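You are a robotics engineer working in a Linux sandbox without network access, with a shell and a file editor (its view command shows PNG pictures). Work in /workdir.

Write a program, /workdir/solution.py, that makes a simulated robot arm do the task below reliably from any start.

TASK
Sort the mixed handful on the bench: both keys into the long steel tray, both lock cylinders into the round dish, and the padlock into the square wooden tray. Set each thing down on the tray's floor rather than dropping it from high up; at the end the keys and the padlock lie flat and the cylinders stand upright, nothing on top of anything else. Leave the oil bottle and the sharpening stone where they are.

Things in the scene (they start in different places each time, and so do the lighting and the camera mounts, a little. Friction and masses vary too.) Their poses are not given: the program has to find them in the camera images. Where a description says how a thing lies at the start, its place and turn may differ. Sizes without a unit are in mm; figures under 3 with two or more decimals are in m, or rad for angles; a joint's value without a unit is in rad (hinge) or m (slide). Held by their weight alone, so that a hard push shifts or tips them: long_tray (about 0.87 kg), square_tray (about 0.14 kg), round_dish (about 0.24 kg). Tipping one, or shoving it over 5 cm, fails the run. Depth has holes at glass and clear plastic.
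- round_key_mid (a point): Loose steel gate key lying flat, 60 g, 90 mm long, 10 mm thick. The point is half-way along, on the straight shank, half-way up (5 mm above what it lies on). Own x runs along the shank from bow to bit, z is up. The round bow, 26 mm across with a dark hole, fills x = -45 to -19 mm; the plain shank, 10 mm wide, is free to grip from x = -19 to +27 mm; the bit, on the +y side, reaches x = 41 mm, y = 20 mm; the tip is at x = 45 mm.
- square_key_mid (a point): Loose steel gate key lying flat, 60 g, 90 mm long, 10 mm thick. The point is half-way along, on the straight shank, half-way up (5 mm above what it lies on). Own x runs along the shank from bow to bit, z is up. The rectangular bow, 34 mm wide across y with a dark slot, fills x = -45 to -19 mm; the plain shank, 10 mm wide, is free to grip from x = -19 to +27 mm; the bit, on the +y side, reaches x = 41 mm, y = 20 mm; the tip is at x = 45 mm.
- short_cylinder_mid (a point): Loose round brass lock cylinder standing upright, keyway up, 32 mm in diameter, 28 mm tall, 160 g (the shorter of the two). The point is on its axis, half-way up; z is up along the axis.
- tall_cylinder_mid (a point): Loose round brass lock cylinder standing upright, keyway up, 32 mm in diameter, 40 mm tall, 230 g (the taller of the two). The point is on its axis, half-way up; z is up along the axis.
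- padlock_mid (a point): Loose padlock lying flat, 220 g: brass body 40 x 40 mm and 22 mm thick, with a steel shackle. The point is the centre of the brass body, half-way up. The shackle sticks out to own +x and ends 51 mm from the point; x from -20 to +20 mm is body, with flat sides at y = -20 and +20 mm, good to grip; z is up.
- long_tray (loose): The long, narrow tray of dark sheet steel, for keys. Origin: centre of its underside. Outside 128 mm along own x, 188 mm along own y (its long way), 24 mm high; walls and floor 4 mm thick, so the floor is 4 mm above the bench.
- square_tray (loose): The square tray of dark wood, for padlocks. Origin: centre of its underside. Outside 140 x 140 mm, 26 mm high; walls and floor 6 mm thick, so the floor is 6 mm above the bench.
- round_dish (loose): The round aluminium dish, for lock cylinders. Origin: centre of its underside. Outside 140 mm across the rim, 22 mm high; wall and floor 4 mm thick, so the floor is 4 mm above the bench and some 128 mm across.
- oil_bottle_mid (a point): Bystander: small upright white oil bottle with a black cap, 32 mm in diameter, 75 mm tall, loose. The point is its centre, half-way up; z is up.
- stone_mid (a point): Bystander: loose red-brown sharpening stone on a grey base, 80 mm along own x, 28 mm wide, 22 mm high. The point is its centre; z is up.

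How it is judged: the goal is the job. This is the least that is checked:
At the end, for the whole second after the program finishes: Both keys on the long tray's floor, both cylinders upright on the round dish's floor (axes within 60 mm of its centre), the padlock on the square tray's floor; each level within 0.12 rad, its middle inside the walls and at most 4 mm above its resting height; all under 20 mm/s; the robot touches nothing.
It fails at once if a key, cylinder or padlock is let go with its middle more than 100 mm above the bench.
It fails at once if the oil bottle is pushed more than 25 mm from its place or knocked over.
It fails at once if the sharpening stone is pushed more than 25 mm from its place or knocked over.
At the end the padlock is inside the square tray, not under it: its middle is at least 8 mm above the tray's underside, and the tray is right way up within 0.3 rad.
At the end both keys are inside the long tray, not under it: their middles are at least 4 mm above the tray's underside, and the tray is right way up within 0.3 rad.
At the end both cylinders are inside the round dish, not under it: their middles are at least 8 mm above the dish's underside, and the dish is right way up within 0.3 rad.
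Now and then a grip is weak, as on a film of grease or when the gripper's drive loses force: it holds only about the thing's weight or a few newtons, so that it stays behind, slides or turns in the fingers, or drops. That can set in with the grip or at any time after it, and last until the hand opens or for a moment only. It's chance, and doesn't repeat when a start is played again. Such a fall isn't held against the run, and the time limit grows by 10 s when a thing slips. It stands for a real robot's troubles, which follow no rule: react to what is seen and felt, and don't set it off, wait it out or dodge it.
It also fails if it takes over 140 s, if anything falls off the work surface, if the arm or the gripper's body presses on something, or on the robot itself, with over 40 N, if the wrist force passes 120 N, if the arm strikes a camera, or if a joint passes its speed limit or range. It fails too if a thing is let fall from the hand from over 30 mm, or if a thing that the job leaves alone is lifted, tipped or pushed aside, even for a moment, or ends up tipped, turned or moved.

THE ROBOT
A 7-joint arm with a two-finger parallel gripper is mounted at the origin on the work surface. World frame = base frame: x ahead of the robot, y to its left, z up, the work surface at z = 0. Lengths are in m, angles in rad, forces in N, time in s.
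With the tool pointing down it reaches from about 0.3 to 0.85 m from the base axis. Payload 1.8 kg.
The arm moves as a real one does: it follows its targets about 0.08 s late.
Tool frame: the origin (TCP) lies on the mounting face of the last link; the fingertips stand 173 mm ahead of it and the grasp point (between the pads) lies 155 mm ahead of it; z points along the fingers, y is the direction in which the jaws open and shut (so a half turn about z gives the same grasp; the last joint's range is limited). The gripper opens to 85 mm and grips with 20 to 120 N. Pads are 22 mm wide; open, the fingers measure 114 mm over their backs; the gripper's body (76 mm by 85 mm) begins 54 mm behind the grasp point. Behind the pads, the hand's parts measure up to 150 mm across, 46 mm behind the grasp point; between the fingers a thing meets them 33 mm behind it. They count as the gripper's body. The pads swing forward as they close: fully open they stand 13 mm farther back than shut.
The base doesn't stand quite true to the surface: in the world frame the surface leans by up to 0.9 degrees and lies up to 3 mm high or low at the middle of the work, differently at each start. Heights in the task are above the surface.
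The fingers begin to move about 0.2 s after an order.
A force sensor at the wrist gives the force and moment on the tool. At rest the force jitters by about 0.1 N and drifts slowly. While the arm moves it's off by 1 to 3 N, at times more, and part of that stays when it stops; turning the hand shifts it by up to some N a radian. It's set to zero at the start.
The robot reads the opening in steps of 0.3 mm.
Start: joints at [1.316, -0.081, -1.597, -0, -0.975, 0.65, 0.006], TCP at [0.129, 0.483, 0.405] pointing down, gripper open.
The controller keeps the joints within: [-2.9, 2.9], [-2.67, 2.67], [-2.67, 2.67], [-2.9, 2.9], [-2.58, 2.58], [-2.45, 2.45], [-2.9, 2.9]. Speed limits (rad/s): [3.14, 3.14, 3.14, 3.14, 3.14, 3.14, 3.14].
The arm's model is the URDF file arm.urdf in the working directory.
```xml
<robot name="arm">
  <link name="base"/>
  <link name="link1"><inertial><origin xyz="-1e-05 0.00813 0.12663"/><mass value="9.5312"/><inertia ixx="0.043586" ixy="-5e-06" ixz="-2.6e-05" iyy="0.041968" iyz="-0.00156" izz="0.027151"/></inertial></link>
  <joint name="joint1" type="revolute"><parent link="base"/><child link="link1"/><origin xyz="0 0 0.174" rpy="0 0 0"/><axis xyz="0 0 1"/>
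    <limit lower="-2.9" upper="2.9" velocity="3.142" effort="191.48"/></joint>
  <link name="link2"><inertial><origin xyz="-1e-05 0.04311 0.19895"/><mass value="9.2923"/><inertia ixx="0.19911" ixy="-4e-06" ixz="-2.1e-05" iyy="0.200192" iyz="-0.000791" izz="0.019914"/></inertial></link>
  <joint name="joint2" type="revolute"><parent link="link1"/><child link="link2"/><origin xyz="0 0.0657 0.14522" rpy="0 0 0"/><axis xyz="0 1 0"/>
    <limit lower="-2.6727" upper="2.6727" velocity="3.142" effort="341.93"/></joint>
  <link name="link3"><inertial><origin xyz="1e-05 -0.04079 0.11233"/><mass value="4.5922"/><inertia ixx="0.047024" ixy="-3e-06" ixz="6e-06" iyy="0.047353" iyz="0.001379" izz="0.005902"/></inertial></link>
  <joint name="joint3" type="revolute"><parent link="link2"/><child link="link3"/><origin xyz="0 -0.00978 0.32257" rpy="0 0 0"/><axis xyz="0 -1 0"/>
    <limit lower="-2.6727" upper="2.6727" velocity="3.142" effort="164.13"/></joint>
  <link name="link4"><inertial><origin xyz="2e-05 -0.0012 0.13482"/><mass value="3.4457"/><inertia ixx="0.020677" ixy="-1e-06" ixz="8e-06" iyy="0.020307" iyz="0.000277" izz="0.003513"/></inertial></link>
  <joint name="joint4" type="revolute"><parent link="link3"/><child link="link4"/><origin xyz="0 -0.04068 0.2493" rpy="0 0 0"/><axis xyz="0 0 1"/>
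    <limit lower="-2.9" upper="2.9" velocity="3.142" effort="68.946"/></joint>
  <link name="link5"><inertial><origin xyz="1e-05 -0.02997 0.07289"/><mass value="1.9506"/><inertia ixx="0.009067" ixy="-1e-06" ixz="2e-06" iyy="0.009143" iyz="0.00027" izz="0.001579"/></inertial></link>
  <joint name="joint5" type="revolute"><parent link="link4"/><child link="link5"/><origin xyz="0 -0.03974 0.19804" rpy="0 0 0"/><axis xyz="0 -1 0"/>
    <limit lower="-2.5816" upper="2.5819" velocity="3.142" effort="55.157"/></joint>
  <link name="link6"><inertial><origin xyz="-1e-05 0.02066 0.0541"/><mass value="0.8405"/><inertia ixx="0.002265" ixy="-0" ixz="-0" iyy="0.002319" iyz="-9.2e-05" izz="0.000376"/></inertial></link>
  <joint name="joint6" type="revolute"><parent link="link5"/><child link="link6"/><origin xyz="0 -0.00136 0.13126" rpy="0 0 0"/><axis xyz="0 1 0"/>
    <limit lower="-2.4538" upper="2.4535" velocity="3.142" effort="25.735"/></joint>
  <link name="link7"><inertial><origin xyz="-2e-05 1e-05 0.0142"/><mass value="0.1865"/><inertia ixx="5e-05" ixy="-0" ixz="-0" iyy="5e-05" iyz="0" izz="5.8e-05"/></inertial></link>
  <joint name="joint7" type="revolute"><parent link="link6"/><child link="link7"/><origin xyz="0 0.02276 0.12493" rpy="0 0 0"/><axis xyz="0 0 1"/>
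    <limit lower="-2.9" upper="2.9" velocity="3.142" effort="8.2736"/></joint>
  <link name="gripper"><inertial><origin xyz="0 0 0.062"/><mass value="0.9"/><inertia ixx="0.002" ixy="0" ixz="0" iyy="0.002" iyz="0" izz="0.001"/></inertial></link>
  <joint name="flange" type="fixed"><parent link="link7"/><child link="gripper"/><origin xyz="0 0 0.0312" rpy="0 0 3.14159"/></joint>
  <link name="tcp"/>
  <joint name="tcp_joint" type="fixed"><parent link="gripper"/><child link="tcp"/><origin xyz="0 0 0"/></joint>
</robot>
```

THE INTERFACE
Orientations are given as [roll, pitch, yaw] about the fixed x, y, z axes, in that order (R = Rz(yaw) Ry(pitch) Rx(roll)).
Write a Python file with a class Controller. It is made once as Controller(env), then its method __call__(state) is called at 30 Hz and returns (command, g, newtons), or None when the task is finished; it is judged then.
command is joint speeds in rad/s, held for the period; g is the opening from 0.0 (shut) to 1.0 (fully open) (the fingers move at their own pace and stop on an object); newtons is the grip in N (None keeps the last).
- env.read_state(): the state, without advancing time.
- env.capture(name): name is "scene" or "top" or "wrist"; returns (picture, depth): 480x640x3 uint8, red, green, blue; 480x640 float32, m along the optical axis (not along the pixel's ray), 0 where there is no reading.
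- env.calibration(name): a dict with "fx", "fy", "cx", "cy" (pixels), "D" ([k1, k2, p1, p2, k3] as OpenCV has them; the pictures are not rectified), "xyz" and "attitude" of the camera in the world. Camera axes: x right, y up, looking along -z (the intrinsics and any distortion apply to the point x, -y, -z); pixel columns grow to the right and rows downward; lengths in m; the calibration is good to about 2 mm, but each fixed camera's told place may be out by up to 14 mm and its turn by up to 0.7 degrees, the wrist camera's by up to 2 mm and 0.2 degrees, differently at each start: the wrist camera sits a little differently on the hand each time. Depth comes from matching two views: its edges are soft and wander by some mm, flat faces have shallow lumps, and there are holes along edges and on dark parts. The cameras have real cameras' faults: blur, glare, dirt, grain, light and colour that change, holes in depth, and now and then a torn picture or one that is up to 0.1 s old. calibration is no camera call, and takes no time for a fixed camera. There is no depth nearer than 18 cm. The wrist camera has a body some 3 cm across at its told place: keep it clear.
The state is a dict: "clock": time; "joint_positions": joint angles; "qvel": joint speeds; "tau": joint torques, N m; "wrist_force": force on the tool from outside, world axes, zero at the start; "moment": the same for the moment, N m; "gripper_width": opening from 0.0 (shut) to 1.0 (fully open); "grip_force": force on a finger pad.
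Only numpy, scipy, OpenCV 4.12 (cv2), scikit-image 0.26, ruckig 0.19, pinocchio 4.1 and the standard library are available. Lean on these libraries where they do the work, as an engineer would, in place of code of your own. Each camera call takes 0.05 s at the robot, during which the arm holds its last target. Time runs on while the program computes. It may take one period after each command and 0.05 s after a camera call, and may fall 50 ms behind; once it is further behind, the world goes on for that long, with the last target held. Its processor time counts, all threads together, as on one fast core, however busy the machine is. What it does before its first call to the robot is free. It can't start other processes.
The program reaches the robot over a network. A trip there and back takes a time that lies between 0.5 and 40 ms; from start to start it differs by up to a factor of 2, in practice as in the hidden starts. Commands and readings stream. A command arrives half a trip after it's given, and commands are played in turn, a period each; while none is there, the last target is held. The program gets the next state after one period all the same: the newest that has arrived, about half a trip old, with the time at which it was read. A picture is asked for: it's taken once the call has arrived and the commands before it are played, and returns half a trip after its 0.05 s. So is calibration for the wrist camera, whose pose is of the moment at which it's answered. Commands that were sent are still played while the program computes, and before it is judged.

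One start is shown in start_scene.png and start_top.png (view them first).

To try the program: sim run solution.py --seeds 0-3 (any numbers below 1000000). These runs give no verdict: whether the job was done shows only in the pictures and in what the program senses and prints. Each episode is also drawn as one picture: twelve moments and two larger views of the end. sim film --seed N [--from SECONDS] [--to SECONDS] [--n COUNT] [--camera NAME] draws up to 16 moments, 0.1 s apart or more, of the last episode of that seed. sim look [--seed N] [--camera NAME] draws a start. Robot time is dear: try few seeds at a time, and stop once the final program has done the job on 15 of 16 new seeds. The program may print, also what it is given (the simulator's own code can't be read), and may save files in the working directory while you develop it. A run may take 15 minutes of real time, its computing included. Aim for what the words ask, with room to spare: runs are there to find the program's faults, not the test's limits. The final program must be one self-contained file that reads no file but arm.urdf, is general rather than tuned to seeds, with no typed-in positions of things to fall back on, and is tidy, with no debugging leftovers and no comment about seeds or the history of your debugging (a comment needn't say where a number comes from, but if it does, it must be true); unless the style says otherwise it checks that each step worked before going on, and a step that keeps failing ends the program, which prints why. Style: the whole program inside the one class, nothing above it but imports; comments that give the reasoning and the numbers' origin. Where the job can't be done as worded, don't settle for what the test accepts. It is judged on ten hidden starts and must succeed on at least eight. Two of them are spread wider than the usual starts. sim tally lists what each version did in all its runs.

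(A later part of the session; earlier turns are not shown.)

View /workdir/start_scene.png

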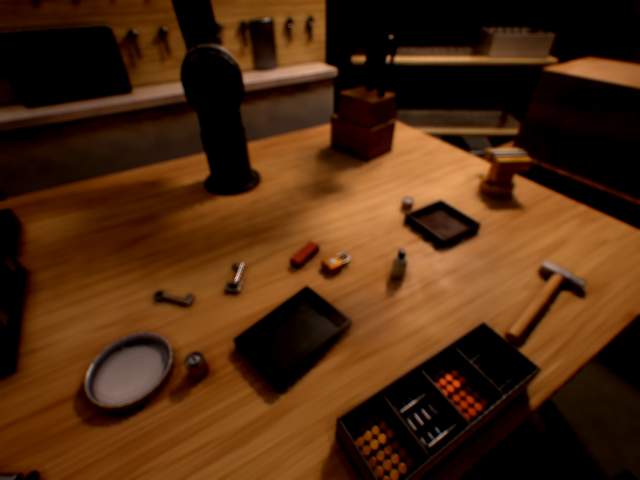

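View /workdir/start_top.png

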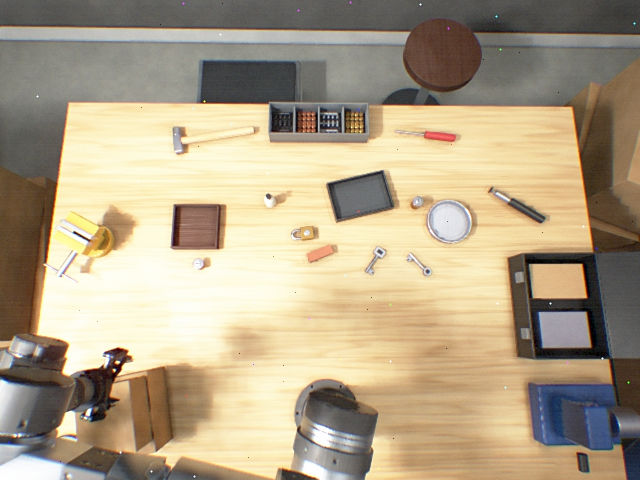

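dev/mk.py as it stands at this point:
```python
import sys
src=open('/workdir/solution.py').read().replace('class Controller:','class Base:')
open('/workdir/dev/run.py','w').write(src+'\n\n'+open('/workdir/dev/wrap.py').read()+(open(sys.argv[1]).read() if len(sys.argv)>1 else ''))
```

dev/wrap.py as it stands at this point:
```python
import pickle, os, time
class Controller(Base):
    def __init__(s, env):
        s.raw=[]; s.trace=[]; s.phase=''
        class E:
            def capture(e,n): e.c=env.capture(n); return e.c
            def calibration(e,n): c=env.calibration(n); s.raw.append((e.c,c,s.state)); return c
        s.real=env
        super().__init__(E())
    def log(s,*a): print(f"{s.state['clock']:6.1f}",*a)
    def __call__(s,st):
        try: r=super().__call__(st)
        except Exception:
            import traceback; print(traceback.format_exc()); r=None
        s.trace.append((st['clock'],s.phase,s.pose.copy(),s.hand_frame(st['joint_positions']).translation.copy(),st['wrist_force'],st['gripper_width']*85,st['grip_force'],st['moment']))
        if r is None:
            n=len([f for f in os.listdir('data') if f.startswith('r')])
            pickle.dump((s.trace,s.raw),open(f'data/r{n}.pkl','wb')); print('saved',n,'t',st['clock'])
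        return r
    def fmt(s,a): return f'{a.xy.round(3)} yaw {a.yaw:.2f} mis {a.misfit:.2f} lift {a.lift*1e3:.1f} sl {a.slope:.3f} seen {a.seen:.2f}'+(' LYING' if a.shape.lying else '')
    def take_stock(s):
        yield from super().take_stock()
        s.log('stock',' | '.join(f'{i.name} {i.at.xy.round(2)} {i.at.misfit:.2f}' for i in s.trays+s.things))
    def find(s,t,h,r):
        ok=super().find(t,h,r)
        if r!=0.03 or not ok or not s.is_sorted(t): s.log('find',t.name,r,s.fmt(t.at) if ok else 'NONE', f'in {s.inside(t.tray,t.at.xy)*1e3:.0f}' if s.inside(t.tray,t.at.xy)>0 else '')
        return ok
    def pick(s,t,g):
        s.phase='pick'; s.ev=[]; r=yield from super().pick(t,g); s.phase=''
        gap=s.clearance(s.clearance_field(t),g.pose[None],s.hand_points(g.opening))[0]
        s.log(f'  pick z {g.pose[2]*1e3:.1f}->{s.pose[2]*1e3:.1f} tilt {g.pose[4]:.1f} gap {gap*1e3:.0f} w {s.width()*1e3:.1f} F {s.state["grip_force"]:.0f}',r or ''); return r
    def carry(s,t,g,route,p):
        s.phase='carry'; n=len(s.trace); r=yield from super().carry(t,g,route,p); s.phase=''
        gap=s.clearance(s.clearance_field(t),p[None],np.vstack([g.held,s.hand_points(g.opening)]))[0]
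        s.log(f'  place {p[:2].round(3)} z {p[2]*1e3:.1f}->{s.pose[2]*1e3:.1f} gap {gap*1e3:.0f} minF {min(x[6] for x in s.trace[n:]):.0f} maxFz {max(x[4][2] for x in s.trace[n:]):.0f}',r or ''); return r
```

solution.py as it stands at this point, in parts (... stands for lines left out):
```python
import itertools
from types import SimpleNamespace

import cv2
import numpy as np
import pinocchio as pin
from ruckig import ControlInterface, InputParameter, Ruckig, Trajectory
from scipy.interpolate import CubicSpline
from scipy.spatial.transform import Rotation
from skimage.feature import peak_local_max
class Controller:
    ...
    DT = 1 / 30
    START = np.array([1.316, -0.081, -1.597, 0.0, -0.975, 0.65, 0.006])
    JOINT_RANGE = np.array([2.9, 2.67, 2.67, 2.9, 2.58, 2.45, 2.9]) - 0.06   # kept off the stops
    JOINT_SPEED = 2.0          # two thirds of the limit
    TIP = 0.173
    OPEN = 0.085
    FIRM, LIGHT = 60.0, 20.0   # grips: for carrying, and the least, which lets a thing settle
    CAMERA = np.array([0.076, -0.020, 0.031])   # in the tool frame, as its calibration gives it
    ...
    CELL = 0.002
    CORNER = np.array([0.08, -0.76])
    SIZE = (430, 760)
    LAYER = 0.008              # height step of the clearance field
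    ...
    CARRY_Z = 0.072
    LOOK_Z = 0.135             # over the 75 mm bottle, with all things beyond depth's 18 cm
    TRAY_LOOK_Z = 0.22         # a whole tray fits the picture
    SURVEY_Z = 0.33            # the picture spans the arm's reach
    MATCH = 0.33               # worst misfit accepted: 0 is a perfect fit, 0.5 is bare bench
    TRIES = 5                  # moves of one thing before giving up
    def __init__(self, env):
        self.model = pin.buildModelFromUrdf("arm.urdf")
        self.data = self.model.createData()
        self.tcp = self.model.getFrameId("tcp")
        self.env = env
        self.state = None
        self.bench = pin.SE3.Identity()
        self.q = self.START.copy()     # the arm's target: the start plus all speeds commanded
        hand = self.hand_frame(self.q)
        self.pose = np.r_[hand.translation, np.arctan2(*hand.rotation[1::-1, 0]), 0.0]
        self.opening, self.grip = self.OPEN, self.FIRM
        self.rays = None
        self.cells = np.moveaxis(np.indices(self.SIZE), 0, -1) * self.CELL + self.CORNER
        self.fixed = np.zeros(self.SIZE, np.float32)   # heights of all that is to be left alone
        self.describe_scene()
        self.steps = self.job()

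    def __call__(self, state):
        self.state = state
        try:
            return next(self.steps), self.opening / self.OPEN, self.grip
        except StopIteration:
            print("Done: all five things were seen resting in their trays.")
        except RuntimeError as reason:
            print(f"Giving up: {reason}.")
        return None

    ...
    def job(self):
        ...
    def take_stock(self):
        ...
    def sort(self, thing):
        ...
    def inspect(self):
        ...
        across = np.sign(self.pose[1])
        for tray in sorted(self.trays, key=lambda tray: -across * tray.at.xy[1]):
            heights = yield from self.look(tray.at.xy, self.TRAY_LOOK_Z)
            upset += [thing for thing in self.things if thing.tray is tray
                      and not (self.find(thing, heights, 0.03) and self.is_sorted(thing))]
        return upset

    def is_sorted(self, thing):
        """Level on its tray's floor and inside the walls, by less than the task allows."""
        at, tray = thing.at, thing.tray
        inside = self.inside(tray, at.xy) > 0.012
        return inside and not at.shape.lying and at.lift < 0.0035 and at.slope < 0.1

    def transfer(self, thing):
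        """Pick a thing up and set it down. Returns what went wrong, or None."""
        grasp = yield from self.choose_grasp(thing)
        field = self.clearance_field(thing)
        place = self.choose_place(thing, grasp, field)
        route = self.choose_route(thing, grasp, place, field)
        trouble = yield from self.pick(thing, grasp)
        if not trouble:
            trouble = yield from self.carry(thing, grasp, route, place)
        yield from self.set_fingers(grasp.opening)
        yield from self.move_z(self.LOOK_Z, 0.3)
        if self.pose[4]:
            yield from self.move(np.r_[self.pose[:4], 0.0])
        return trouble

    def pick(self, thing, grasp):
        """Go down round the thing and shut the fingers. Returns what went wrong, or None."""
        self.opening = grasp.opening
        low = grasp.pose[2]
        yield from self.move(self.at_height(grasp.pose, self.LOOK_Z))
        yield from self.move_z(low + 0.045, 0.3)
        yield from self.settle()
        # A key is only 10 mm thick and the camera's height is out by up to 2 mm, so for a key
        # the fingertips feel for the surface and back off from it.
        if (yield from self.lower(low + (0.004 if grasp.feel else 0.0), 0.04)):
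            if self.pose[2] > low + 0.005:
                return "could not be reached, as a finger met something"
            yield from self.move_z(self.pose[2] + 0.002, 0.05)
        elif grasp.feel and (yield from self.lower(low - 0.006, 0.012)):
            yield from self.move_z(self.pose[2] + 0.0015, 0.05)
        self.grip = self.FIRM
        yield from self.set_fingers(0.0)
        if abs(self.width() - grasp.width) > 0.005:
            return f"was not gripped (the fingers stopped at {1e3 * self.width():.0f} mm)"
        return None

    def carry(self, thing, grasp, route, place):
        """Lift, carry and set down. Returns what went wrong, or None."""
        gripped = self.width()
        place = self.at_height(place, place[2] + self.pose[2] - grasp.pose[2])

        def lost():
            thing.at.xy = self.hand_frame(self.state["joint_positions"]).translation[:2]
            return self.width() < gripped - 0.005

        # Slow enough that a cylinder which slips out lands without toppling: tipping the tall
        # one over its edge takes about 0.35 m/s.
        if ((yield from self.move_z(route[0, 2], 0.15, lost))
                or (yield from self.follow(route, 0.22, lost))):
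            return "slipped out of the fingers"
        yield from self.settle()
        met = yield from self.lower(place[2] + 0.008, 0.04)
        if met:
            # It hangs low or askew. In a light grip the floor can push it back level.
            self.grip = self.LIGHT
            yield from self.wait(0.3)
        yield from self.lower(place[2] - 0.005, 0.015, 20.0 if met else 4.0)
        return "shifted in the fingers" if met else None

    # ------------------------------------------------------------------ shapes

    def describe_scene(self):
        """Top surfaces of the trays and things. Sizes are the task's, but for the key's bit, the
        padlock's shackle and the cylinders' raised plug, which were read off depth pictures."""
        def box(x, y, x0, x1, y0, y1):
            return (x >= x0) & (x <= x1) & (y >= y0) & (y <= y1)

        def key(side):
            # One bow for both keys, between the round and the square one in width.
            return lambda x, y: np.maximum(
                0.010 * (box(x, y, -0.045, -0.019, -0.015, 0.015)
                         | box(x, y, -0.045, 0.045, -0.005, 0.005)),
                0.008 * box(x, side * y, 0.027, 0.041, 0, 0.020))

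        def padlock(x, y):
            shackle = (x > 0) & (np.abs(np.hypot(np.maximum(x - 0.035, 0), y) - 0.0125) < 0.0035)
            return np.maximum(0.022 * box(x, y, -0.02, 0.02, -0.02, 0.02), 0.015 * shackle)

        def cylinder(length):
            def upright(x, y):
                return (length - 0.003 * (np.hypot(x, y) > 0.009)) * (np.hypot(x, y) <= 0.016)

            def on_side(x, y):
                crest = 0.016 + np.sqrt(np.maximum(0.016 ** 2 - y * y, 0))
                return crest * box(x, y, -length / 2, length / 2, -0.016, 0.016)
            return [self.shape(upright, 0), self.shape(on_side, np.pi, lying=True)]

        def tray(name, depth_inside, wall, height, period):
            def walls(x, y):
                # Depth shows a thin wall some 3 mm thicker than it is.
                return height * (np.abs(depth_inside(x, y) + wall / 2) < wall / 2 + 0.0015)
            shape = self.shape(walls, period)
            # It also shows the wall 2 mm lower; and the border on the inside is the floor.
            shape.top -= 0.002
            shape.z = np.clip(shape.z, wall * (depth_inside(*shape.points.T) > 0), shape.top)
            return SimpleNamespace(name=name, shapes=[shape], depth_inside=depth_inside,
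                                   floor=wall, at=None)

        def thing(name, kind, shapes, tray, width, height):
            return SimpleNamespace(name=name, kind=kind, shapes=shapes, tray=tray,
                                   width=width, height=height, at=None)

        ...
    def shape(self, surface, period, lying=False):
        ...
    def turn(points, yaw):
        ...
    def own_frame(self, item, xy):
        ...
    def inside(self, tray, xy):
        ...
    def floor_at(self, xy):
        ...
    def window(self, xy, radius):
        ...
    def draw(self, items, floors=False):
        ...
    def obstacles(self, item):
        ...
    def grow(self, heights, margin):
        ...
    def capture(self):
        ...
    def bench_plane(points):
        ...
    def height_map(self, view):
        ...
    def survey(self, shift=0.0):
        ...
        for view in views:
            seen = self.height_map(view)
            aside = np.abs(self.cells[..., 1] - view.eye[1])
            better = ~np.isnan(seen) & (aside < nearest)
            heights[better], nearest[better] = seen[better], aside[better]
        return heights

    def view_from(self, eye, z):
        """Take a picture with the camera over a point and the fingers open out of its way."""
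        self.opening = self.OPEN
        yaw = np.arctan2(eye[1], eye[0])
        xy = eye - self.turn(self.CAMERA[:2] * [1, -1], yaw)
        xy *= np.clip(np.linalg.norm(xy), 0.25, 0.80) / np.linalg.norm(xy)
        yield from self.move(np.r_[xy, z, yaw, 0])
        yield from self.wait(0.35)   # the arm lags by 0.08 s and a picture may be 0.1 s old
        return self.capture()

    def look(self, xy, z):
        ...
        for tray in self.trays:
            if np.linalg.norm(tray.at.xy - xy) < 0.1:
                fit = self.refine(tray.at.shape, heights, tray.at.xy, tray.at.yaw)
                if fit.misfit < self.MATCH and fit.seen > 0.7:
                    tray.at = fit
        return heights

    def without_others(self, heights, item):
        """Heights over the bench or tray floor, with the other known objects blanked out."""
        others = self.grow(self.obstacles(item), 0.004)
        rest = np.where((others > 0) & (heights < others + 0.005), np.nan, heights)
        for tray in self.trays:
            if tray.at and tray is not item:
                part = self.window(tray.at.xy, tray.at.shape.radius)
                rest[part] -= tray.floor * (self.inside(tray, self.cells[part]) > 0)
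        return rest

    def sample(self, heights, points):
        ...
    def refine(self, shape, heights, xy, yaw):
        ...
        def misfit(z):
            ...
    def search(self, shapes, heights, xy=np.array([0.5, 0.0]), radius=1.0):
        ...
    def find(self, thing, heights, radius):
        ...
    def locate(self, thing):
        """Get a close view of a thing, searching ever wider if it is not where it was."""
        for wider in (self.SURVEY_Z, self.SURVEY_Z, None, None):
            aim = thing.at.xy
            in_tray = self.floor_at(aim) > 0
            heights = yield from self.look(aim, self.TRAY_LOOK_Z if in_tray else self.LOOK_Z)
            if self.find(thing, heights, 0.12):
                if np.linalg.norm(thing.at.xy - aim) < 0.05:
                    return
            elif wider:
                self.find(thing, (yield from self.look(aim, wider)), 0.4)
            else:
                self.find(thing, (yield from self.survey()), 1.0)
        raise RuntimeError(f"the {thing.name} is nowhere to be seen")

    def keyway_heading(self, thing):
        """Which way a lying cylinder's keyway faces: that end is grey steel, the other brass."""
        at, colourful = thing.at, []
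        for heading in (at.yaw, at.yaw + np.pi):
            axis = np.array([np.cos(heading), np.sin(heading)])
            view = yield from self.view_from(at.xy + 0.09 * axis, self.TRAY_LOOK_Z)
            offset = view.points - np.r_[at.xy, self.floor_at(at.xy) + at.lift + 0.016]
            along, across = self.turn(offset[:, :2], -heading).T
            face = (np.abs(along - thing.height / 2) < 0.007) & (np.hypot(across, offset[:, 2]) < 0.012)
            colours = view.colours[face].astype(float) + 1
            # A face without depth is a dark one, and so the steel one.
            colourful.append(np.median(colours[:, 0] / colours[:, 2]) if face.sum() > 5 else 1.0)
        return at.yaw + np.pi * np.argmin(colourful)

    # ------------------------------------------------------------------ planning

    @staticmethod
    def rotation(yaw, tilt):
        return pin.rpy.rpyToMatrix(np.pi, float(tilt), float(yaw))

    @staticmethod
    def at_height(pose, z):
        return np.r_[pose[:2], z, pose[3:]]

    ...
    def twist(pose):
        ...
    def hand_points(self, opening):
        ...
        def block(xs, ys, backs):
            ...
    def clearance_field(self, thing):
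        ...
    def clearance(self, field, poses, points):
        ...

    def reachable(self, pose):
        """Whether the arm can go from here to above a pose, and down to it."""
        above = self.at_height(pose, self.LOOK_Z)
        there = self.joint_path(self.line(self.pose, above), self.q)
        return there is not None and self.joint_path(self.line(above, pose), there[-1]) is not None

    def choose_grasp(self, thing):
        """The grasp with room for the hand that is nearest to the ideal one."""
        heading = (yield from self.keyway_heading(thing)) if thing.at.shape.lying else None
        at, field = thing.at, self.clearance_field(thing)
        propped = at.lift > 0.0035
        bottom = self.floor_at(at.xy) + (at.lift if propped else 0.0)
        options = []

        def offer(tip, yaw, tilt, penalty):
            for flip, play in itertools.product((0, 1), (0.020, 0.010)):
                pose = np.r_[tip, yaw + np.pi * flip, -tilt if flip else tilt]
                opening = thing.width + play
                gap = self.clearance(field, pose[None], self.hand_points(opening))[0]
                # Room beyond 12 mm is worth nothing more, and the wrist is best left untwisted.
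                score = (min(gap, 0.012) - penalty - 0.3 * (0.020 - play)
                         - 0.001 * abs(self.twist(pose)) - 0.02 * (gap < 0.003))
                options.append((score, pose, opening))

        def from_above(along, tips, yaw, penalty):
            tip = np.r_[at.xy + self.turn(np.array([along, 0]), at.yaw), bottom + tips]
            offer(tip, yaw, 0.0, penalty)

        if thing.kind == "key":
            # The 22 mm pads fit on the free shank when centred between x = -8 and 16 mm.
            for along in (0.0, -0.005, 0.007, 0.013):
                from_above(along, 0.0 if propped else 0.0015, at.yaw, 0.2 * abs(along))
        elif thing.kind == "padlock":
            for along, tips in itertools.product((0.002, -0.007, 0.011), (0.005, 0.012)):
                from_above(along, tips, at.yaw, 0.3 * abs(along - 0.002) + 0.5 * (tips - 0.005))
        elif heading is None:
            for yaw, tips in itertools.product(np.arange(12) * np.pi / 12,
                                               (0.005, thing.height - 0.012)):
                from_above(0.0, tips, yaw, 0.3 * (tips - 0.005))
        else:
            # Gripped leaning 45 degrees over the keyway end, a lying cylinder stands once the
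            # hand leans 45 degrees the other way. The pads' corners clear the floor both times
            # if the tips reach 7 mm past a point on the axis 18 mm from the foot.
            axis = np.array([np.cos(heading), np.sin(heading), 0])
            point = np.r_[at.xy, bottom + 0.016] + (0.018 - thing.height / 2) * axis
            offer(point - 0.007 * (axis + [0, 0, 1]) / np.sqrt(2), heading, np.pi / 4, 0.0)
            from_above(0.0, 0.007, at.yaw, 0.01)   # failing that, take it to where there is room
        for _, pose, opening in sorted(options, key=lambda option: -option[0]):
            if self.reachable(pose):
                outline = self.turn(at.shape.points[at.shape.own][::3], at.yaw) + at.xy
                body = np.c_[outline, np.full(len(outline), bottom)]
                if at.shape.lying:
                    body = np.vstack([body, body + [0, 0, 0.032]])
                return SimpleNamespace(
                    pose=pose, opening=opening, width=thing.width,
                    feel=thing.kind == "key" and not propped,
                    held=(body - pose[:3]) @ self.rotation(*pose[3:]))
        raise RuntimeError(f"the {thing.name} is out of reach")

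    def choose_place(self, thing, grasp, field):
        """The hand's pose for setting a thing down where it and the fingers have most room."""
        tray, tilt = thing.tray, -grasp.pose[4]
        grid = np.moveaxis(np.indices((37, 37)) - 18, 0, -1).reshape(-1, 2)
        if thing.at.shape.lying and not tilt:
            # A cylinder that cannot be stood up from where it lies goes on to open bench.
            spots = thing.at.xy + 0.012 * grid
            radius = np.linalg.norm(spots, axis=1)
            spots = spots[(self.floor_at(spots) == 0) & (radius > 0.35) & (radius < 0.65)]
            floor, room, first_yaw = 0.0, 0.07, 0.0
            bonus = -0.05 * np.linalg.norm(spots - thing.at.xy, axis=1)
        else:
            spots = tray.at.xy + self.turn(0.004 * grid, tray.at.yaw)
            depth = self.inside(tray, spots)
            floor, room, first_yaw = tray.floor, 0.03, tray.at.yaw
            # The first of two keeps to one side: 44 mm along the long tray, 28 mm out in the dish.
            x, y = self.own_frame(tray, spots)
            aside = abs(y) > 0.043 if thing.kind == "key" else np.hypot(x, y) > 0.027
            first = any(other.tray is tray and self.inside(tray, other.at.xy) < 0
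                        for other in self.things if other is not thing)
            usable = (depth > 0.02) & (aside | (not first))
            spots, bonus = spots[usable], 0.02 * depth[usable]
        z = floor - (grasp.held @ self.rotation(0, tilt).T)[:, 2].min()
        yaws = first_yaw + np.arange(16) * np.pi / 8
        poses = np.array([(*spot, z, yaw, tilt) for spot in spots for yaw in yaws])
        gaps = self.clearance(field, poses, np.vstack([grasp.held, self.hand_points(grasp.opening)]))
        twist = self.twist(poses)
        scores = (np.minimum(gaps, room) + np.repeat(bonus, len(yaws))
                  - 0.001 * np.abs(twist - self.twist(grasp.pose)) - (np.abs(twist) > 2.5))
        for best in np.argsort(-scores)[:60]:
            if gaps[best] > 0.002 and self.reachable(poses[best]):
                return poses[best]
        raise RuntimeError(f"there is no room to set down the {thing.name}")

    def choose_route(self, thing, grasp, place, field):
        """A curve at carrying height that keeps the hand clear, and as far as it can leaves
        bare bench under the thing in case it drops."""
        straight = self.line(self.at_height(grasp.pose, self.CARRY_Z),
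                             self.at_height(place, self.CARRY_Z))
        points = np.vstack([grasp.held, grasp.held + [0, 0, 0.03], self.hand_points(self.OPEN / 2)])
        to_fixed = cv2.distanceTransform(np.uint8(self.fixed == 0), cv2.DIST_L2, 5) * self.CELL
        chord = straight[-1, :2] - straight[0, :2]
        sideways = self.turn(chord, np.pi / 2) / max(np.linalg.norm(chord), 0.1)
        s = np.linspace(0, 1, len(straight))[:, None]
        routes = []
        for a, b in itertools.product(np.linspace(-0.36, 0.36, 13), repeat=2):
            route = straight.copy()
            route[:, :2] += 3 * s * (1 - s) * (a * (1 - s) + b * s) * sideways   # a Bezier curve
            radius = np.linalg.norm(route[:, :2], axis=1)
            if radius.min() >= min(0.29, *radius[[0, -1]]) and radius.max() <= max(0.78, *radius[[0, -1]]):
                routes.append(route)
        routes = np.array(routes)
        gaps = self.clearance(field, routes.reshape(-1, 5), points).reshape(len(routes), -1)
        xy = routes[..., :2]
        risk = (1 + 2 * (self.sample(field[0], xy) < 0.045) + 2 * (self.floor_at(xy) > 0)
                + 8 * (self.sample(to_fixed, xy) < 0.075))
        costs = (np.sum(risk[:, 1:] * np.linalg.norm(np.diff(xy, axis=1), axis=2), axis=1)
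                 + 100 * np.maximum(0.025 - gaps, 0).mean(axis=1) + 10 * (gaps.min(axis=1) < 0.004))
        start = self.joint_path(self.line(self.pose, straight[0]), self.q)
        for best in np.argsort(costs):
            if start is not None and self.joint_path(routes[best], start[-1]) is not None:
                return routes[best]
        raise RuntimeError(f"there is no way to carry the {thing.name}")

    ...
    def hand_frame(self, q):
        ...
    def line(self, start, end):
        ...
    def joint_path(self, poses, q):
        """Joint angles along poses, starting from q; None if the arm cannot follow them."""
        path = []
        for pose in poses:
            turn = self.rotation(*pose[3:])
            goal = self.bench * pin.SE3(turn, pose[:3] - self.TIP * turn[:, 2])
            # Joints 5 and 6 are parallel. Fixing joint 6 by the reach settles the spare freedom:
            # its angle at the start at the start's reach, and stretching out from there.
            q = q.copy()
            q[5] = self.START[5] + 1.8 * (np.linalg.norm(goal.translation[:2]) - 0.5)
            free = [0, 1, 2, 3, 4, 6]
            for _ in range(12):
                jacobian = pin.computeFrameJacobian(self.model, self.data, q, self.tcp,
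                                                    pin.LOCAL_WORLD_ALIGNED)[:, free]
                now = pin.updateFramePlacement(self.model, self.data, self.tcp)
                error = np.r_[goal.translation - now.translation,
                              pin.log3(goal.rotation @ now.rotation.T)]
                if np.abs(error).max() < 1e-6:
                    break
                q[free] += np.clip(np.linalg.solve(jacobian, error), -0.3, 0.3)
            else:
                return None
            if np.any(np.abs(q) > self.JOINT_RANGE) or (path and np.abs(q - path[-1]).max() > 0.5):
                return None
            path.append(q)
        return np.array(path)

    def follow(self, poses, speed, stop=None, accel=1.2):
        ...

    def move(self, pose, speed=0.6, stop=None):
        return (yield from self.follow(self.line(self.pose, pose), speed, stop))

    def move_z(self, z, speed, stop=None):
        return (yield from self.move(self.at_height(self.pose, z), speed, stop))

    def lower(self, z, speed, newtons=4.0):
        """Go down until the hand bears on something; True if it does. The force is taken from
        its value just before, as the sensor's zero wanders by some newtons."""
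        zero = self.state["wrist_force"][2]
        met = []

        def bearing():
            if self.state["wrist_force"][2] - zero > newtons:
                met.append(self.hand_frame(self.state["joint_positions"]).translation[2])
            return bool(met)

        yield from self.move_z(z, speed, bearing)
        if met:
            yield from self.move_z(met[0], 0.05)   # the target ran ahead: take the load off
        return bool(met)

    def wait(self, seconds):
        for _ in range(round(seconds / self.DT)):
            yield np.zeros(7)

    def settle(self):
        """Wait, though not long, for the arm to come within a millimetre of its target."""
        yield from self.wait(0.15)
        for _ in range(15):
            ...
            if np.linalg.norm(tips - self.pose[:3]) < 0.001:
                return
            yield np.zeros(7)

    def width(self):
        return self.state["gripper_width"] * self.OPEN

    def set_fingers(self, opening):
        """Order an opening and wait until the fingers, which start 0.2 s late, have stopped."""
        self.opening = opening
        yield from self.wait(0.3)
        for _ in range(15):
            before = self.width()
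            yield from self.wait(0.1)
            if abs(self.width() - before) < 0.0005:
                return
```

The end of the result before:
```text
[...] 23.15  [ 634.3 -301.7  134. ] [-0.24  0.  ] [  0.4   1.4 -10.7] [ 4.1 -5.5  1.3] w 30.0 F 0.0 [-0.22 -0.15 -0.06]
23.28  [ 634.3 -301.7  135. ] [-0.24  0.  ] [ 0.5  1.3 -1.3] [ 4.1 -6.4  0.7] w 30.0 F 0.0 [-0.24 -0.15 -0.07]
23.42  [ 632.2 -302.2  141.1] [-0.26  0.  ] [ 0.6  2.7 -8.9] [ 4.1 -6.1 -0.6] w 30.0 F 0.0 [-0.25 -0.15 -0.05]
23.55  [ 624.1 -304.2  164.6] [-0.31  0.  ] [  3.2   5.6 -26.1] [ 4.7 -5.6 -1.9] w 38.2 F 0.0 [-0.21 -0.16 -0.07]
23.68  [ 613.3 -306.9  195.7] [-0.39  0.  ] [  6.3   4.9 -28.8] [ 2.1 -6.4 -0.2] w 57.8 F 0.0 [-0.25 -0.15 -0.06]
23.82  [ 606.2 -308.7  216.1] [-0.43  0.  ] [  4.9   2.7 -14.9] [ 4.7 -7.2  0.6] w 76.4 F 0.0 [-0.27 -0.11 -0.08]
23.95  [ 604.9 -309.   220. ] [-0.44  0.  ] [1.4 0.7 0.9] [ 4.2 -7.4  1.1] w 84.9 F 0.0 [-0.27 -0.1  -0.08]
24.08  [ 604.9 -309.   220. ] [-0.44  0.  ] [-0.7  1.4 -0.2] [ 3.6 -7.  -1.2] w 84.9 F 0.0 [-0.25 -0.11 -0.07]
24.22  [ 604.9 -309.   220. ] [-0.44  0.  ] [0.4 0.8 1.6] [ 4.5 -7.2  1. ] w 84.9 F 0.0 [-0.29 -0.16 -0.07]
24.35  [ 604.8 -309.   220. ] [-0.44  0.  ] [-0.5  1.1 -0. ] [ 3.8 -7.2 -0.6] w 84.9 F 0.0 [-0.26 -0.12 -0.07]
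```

```bash
cd /workdir; python3 - <<'E'
s=open('/workdir/solution.py').read()
def rep(a,b):
    global s
    assert a in s, a
    s=s.replace(a,b)
def block(a,b,new):
    global s
    i=s.index(a); j=s.index(b,i); s=s[:i]+new+s[j:]
block("    def is_sorted","    # ------------------------------------------------------------------ shapes",'''    def is_sorted(self, thing):
        """Whether a thing was seen resting level on its tray's floor."""
        at = thing.at
        # A cylinder's small, stepped top reads up to 0.07 off level; but it cannot stay a little
        # tilted either: it stands, or it has fallen over.
        level = at.slope < (0.2 if thing.kind == "cylinder" else 0.1) and not at.shape.lying
        return level and at.lift < self.PROPPED and self.inside(thing.tray, at.xy) > 0.006

    def transfer(self, thing):
        """Pick a thing up and set it down. Returns what went wrong, or None."""
        heading = (yield from self.keyway_heading(thing)) if thing.at.shape.lying else None
        field = self.clearance_field(thing)
        grasp = self.choose_grasp(thing, heading, field)
        place = self.choose_place(thing, grasp, field)
        route = self.choose_route(thing, grasp, place, field)
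        trouble = yield from self.pick(thing, grasp)
        if not trouble:
            trouble = yield from self.carry(thing, grasp, route, place, field)
        if not self.is_empty():
            yield from self.set_fingers(grasp.opening)
        yield from self.move_z(self.LOOK_Z, 0.3)
        if abs(self.pose[4]) > 0.01:
            yield from self.move(np.r_[self.pose[:4], 0.0])
        return trouble

    def pick(self, thing, grasp):
        """Go down round the thing and shut the fingers. Returns what went wrong, or None."""
        self.opening = grasp.opening
        low = grasp.pose[2]
        yield from self.move(self.at_height(grasp.pose, self.LOOK_Z))
        # Fast moves stray by up to 8 mm, so the part beside the thing or a close neighbour is slow.
        yield from self.move_z(low + (0.045 if grasp.gap < 0.02 else thing.height + 0.008), 0.3)
        yield from self.settle()
        met = yield from self.lower(low + (0.004 if grasp.feel else 0.0), 0.04)
        if met and self.pose[2] > low + 0.006:
            return "could not be reached, as a finger met something"
        if grasp.feel and not met:
            # A key is only 10 mm thick and the camera's height may be out by 2 mm, so the
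            # fingertips feel for the surface.
            met = yield from self.lower(low - 0.006, 0.012, 3.0)
        if met:
            yield from self.move_z(self.pose[2] + 0.002, 0.05)
        self.grip = self.FIRM
        yield from self.set_fingers(0.0)
        if abs(self.width() - thing.width) > 0.006:
            return f"was not gripped (the fingers stopped at {1e3 * self.width():.0f} mm)"
        return None

    def carry(self, thing, grasp, route, place, field):
        """Lift, carry and set down. Returns what went wrong, or None.

        A failing grip shows at once in the pads' force, which is otherwise steady. The thing may
        then have slid or turned, so it is put down at the first free spot and taken afresh."""
        gripped, taken_at = self.width(), self.pose[2]
        failed = False

        def failing():
            nonlocal failed
            failed |= (self.state["grip_force"] < self.FIRM / 2
                       or abs(self.width() - gripped) > 0.004)
            return failed

        def down_from(pose):
            floor = self.floor_at(pose[:2])
            return self.at_height(pose, floor + self.rest_height(grasp, pose[4]))

        def must_stop():
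            if not failing():
                return False
            ahead = np.linalg.norm(route[:, :2] - self.pose[:2], axis=1)
            return self.is_empty() or free[ahead < 0.06].all()   # braking takes some 40 mm

        points = np.vstack([grasp.held, self.hand_points(grasp.opening)])
        free = self.clearance(field, np.array([down_from(pose) for pose in route]), points) > 0.008
        # Cylinders go slowly so that one which slips out lands without toppling: the energy to
        # tip the tall one over its edge is that of 0.33 m/s.
        speed = 0.22 if thing.kind == "cylinder" else 0.32
        if (yield from self.move_z(route[0, 2], 0.15, failing)):
            rest = taken_at
        elif (yield from self.follow(route, speed, must_stop)):
            rest = down_from(self.pose)[2]
        else:
            rest = place[2] + taken_at - grasp.pose[2]
        if not failed:
            yield from self.settle()
        thing.at.xy = self.pose[:2].copy()
        askew = yield from self.set_down(rest)
        if self.is_empty():
            return "slipped out of the fingers"
        return "shifted in the fingers" if failed or askew else None

    def set_down(self, rest):
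        """Lower the held thing until the floor bears it, which should be with the fingertips at
        the height `rest`. Returns True if it met something sooner."""
        early = self.pose[2] > rest + 0.008 and (yield from self.lower(rest + 0.008, 0.045))
        if early and not self.is_empty():
            # It hangs low or askew. In a light grip the floor can push it back level.
            self.grip = self.LIGHT
            yield from self.wait(0.3)
        yield from self.lower(rest - 0.005, 0.015, 15.0 if early else 4.0)
        return early

''')
rep('''    TRIES = 5 ''','''    PROPPED = 0.0035           # a thing seen this much too high rests on something (task: 4 mm)
    TRIES = 5 ''')
block("    def view_from","    def without_others",'''    def view_of(self, xy, z, yaw, aside=0.0):
        """Take a picture of a point, from above it or from `aside` along the jaws' axis."""
        self.opening = self.OPEN
        # The camera leans towards the fingers, so it stands a little beyond the point.
        beyond = 0.15 * (z + self.TIP - self.CAMERA[2])
        hand = xy + self.turn(np.array([beyond - self.CAMERA[0], aside + self.CAMERA[1]]), yaw)
        hand *= np.clip(np.linalg.norm(hand), 0.25, 0.80) / np.linalg.norm(hand)
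        yield from self.move(np.r_[hand, z, yaw, 0])
        yield from self.wait(0.35)   # the arm lags by 0.08 s and a picture may be 0.1 s old
        return self.capture()

    def look(self, xy, z):
        """Height map round a point. A tray in full view is fitted anew, in case it was nudged."""
        heights = self.height_map((yield from self.view_of(xy, z, np.arctan2(xy[1], xy[0]))))
        for tray in self.trays:
            if z >= self.TRAY_LOOK_Z and np.linalg.norm(tray.at.xy - xy) < 0.08:
                fits = self.search(tray.shapes, heights, tray.at.xy, 0.05)
                tray.at = fits[0] if fits else tray.at
        return heights

''')
rep("            in_tray = self.floor_at(aim) > 0\n","            by_tray = any(self.inside(tray, aim) > -0.012 for tray in self.trays)\n")
rep("if in_tray else","if by_tray else")
block("    def keyway_heading","    # ------------------------------------------------------------------ planning",'''    def keyway_heading(self, thing):
        """Which way a lying cylinder's keyway faces: that end is grey steel, the other brass."""
        at = thing.at
        yaw = min(at.yaw - np.pi / 2, at.yaw + np.pi / 2,
                  key=lambda yaw: abs(self.twist(np.r_[at.xy, 0, yaw])))
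        redness = {}
        for side in (1, -1):
            view = yield from self.view_of(at.xy, self.LOOK_Z, yaw, 0.12 * side)
            heading = yaw + side * np.pi / 2
            offset = view.points - np.r_[at.xy, self.floor_at(at.xy) + at.lift + 0.016]
            along, across = self.turn(offset[:, :2], -heading).T
            face = ((np.abs(along - thing.height / 2) < 0.008)
                    & (np.hypot(across, offset[:, 2]) < 0.011))
            red, _, blue = view.colours[face].T + 1.0
            # A face that gives no depth is a dark one, and so the steel one.
            redness[heading] = np.median(red / blue) if face.sum() > 5 else 1.0
        return min(redness, key=redness.get)

''')
rep('''    def choose_grasp(self, thing):
        """The grasp with room for the hand that is nearest to the ideal one."""
        heading = (yield from self.keyway_heading(thing)) if thing.at.shape.lying else None
        at, field = thing.at, self.clearance_field(thing)
        propped = at.lift > 0.0035
''','''    def choose_grasp(self, thing, heading, field):
        """The grasp with room for the hand that is nearest to the ideal one. `heading` is where
        the keyway of a lying cylinder faces, and None for anything else."""
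        at = thing.at
        propped = at.lift > self.PROPPED
''')
rep("options.append((score, pose, opening))","options.append((score, pose, opening, gap))")
rep("for _, pose, opening in sorted","for _, pose, opening, gap in sorted")
rep("pose=pose, opening=opening, width=thing.width,","pose=pose, opening=opening, gap=gap,")
rep('''    def choose_place(self''','''    def rest_height(self, grasp, tilt):
        """How high the fingertips are over a floor on which the held thing rests."""
        return -(grasp.held @ self.rotation(0, tilt).T)[:, 2].min()

    def choose_place(self''')
rep("z = floor - (grasp.held @ self.rotation(0, tilt).T)[:, 2].min()","z = floor + self.rest_height(grasp, tilt)")
rep('''            radius = np.linalg.norm(route[:, :2], axis=1)
            if radius.min() >= min(0.29, *radius[[0, -1]]) and radius.max() <= max(0.78, *radius[[0, -1]]):
                routes.append(route)
''','''            reach = np.linalg.norm(route[:, :2], axis=1)
            if reach.min() >= min(0.29, *reach[[0, -1]]) and reach.max() <= max(0.78, *reach[[0, -1]]):
                # Even steps along the curve make for an even speed.
                steps = np.linalg.norm(np.diff(route[:, :2], axis=0), axis=1) + 1e-4
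                arc = np.r_[0, np.cumsum(steps)]
                route[:, :2] = CubicSpline(arc / arc[-1], route[:, :2])(s[:, 0])
                route[:, 3] = np.arctan2(route[:, 1], route[:, 0]) + self.twist(straight)
                routes.append(route)
''')
rep("        routes = np.array(routes)\n","        routes = np.array(routes or [straight])\n")
rep('''            # Joints 5 and 6''','''            if np.linalg.norm(pose[:2] - 0.33 * turn[:2, 2]) < 0.22:
                return None   # the wrist, 0.33 m behind the fingertips, would touch the base
            # Joints 5 and 6''')
block("    def lower(self","    def wait(self",'''    def lower(self, z, speed, newtons=4.0):
        """Go down until the hand bears on something; True if it does. The force is taken from
        its value just before, as the sensor's zero wanders by some newtons. The speed is kept
        low because the force rises by about 1 N for each mm/s before the arm stops."""
        zero = np.median(self.lifts)
        met = []

        def bearing():
            if self.state["wrist_force"][2] - zero > newtons:
                met.append(self.hand_frame(self.state["joint_positions"]).translation[2])
            return bool(met) or self.is_empty()

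        if not self.is_empty():
            yield from self.move_z(z, speed, bearing)
        if met:
            yield from self.move_z(met[0], 0.05)   # the target ran ahead: take the load off
        return bool(met)

''')
rep('''    def set_fingers''','''    def is_empty(self):
        """Whether the fingers have shut on nothing."""
        return self.width() < 0.002

    def set_fingers''')
rep('''        self.state = state
''','''        self.state = state
        self.lifts.append(state["wrist_force"][2])
''')
rep('''        self.state = None
''','''        self.state = None
        self.lifts = deque(maxlen=5)   # the latest upward forces on the hand
''')
rep("import itertools\n","import itertools\nfrom collections import deque\n")
open('/workdir/solution.py','w').write(s)
w=open('/workdir/dev/wrap.py').read().replace("def carry(s,t,g,route,p)","def carry(s,t,g,route,p,f)").replace("carry(t,g,route,p)","carry(t,g,route,p,f)")
open('/workdir/dev/wrap.py','w').write(w)
E
cat > dev/stage1.py <<'E'

Wrapped=Controller
class Controller(Wrapped):
    """lays both cylinders on their sides, then lets the normal logic recover"""
    def topple(s,t,yaw,shift):
        yield from s.locate(t)
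        xy=t.at.xy.copy(); a=np.array([np.cos(yaw),np.sin(yaw),0])
        tip=np.r_[xy,0.019]-0.007*(a+[0,0,1])/np.sqrt(2)
        s.opening=0.055
        p=np.r_[tip,yaw,np.pi/4]
        yield from s.move(s.at_height(p,s.LOOK_Z)); yield from s.move_z(0.06,0.2); yield from s.settle(); yield from s.lower(tip[2],0.05)
        yield from s.set_fingers(0); yield from s.move_z(0.07,0.15)
        p=np.r_[xy+shift,0.07,yaw,-np.pi/4]; yield from s.move(p,0.2); yield from s.settle(); yield from s.lower(0.008,0.04)
        yield from s.set_fingers(0.055); yield from s.move_z(s.LOOK_Z,0.3); yield from s.move(np.r_[s.pose[:4],0]); t.at.xy=xy+shift
        s.log('toppled',t.name,'keyway heading',(yaw+np.pi)%(2*np.pi))
    def keyway_heading(s,t):
        h=yield from super().keyway_heading(t); s.log('heading',h%(2*np.pi)); return h
    def job(s):
        yield from s.move_z(s.SURVEY_Z,0.4); yield from s.take_stock()
        for t,yaw in ((s.things[1],0.3),(s.things[2],-1.2)):
            yield from s.topple(t,yaw,np.array([0.0,0])); yield from s.sort(t)
E
python3 dev/mk.py dev/stage1.py; sim run dev/run.py --seeds 5
```

```text
seed 5: ran (110.33 s, 3.44 s of it while the program computed)
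  peaks (forces smoothed over 0.04 s; joint_speed as a share of its limit): {'wrist_N': 21.76, 'joint_speed': 0.64}
  printed:
       8.4 stock long tray [ 0.56 -0.44] 0.23 | square tray [ 0.7  -0.08] 0.23 | round dish [0.48 0.43] 0.24 | padlock [0.67 0.09] 0.11 | tall cylinder [ 0.46 -0.31] 0.11 | short cylinder [0.48 0.13] 0.12 | first key [0.57 0.13] 0.15 | second key [0.39 0.31] 0.19
      11.3 find tall cylinder 0.12 [ 0.455 -0.317] yaw 0.00 mis 0.18 lift -1.3 sl 0.014 seen 0.62 
      22.2 toppled tall cylinder keyway heading 3.441592653589793
      23.5 find tall cylinder 0.12 [ 0.454 -0.317] yaw 0.30 mis 0.15 lift -0.3 sl 0.018 seen 0.66 LYING 
      26.4 heading 0.30333754333513907
      31.1   pick z 7.0->7.0 tilt 0.0 gap 24 w 29.7 F 61 
      35.4   place [ 0.418 -0.293] z 7.0->7.1 gap 74 minF 60 maxFz 11 
      37.9 find tall cylinder 0.12 [ 0.419 -0.296] yaw 3.15 mis 0.14 lift -0.2 sl 0.007 seen 0.68 LYING 
      40.9 heading 0.00838030305547477
      45.9   pick z 11.1->11.1 tilt 0.8 gap 12 w 29.7 F 62 
      53.9   place [0.504 0.452] z 15.1->15.9 gap 14 minF 62 maxFz 5 
      58.4 find tall cylinder 0.12 [0.496 0.449] yaw 0.46 mis 0.30 lift -20.7 sl 0.038 seen 0.51 LYING in 44
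      61.6 heading 3.5973578871373553
      68.8   pick z 15.1->15.1 tilt -0.8 gap 12 w 29.7 F 61 
      77.3   place [0.486 0.403] z 15.1->16.8 gap 18 minF 61 maxFz 4 
      81.7 find tall cylinder 0.12 [0.487 0.413] yaw 1.56 mis 0.13 lift -0.4 sl 0.002 seen 0.71 LYING in 48
      84.6 heading 1.5639338608291287
      89.3   pick z 15.1->15.1 tilt 0.8 gap 15 w 29.7 F 62 
      95.1   place [0.486 0.458] z 17.1->19.1 gap 14 minF 62 maxFz 8 
      98.8 find tall cylinder 0.12 NONE in 37
     100.0 find tall cylinder 0.4 [0.422 0.735] yaw 0.00 mis 0.31 lift 38.5 sl 0.486 seen 0.28 
     101.7 find tall cylinder 0.12 [0.363 0.73 ] yaw 2.64 mis 0.31 lift 9.6 sl 6.754 seen 0.38 LYING 
     102.7 find tall cylinder 0.12 [0.375 0.724] yaw 0.00 mis 0.31 lift 33.6 sl 0.018 seen 0.33 
     106.5   pick z 38.6->38.6 tilt 0.0 gap 659 w 6.5 F 66 was not gripped (the fingers stopped at 7 mm)
    107.9 s: the tall cylinder was not gripped (the fingers stopped at 7 mm); looking again.
     108.9 find tall cylinder 0.12 [0.373 0.727] yaw 0.00 mis 0.31 lift 34.1 sl 0.194 seen 0.34 
    Giving up: the tall cylinder is not in place after 5 tries.
    saved 2 t 108.875
seed 5 drawn, picture: /workdir/pics/film_6_5.png
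1 run
```

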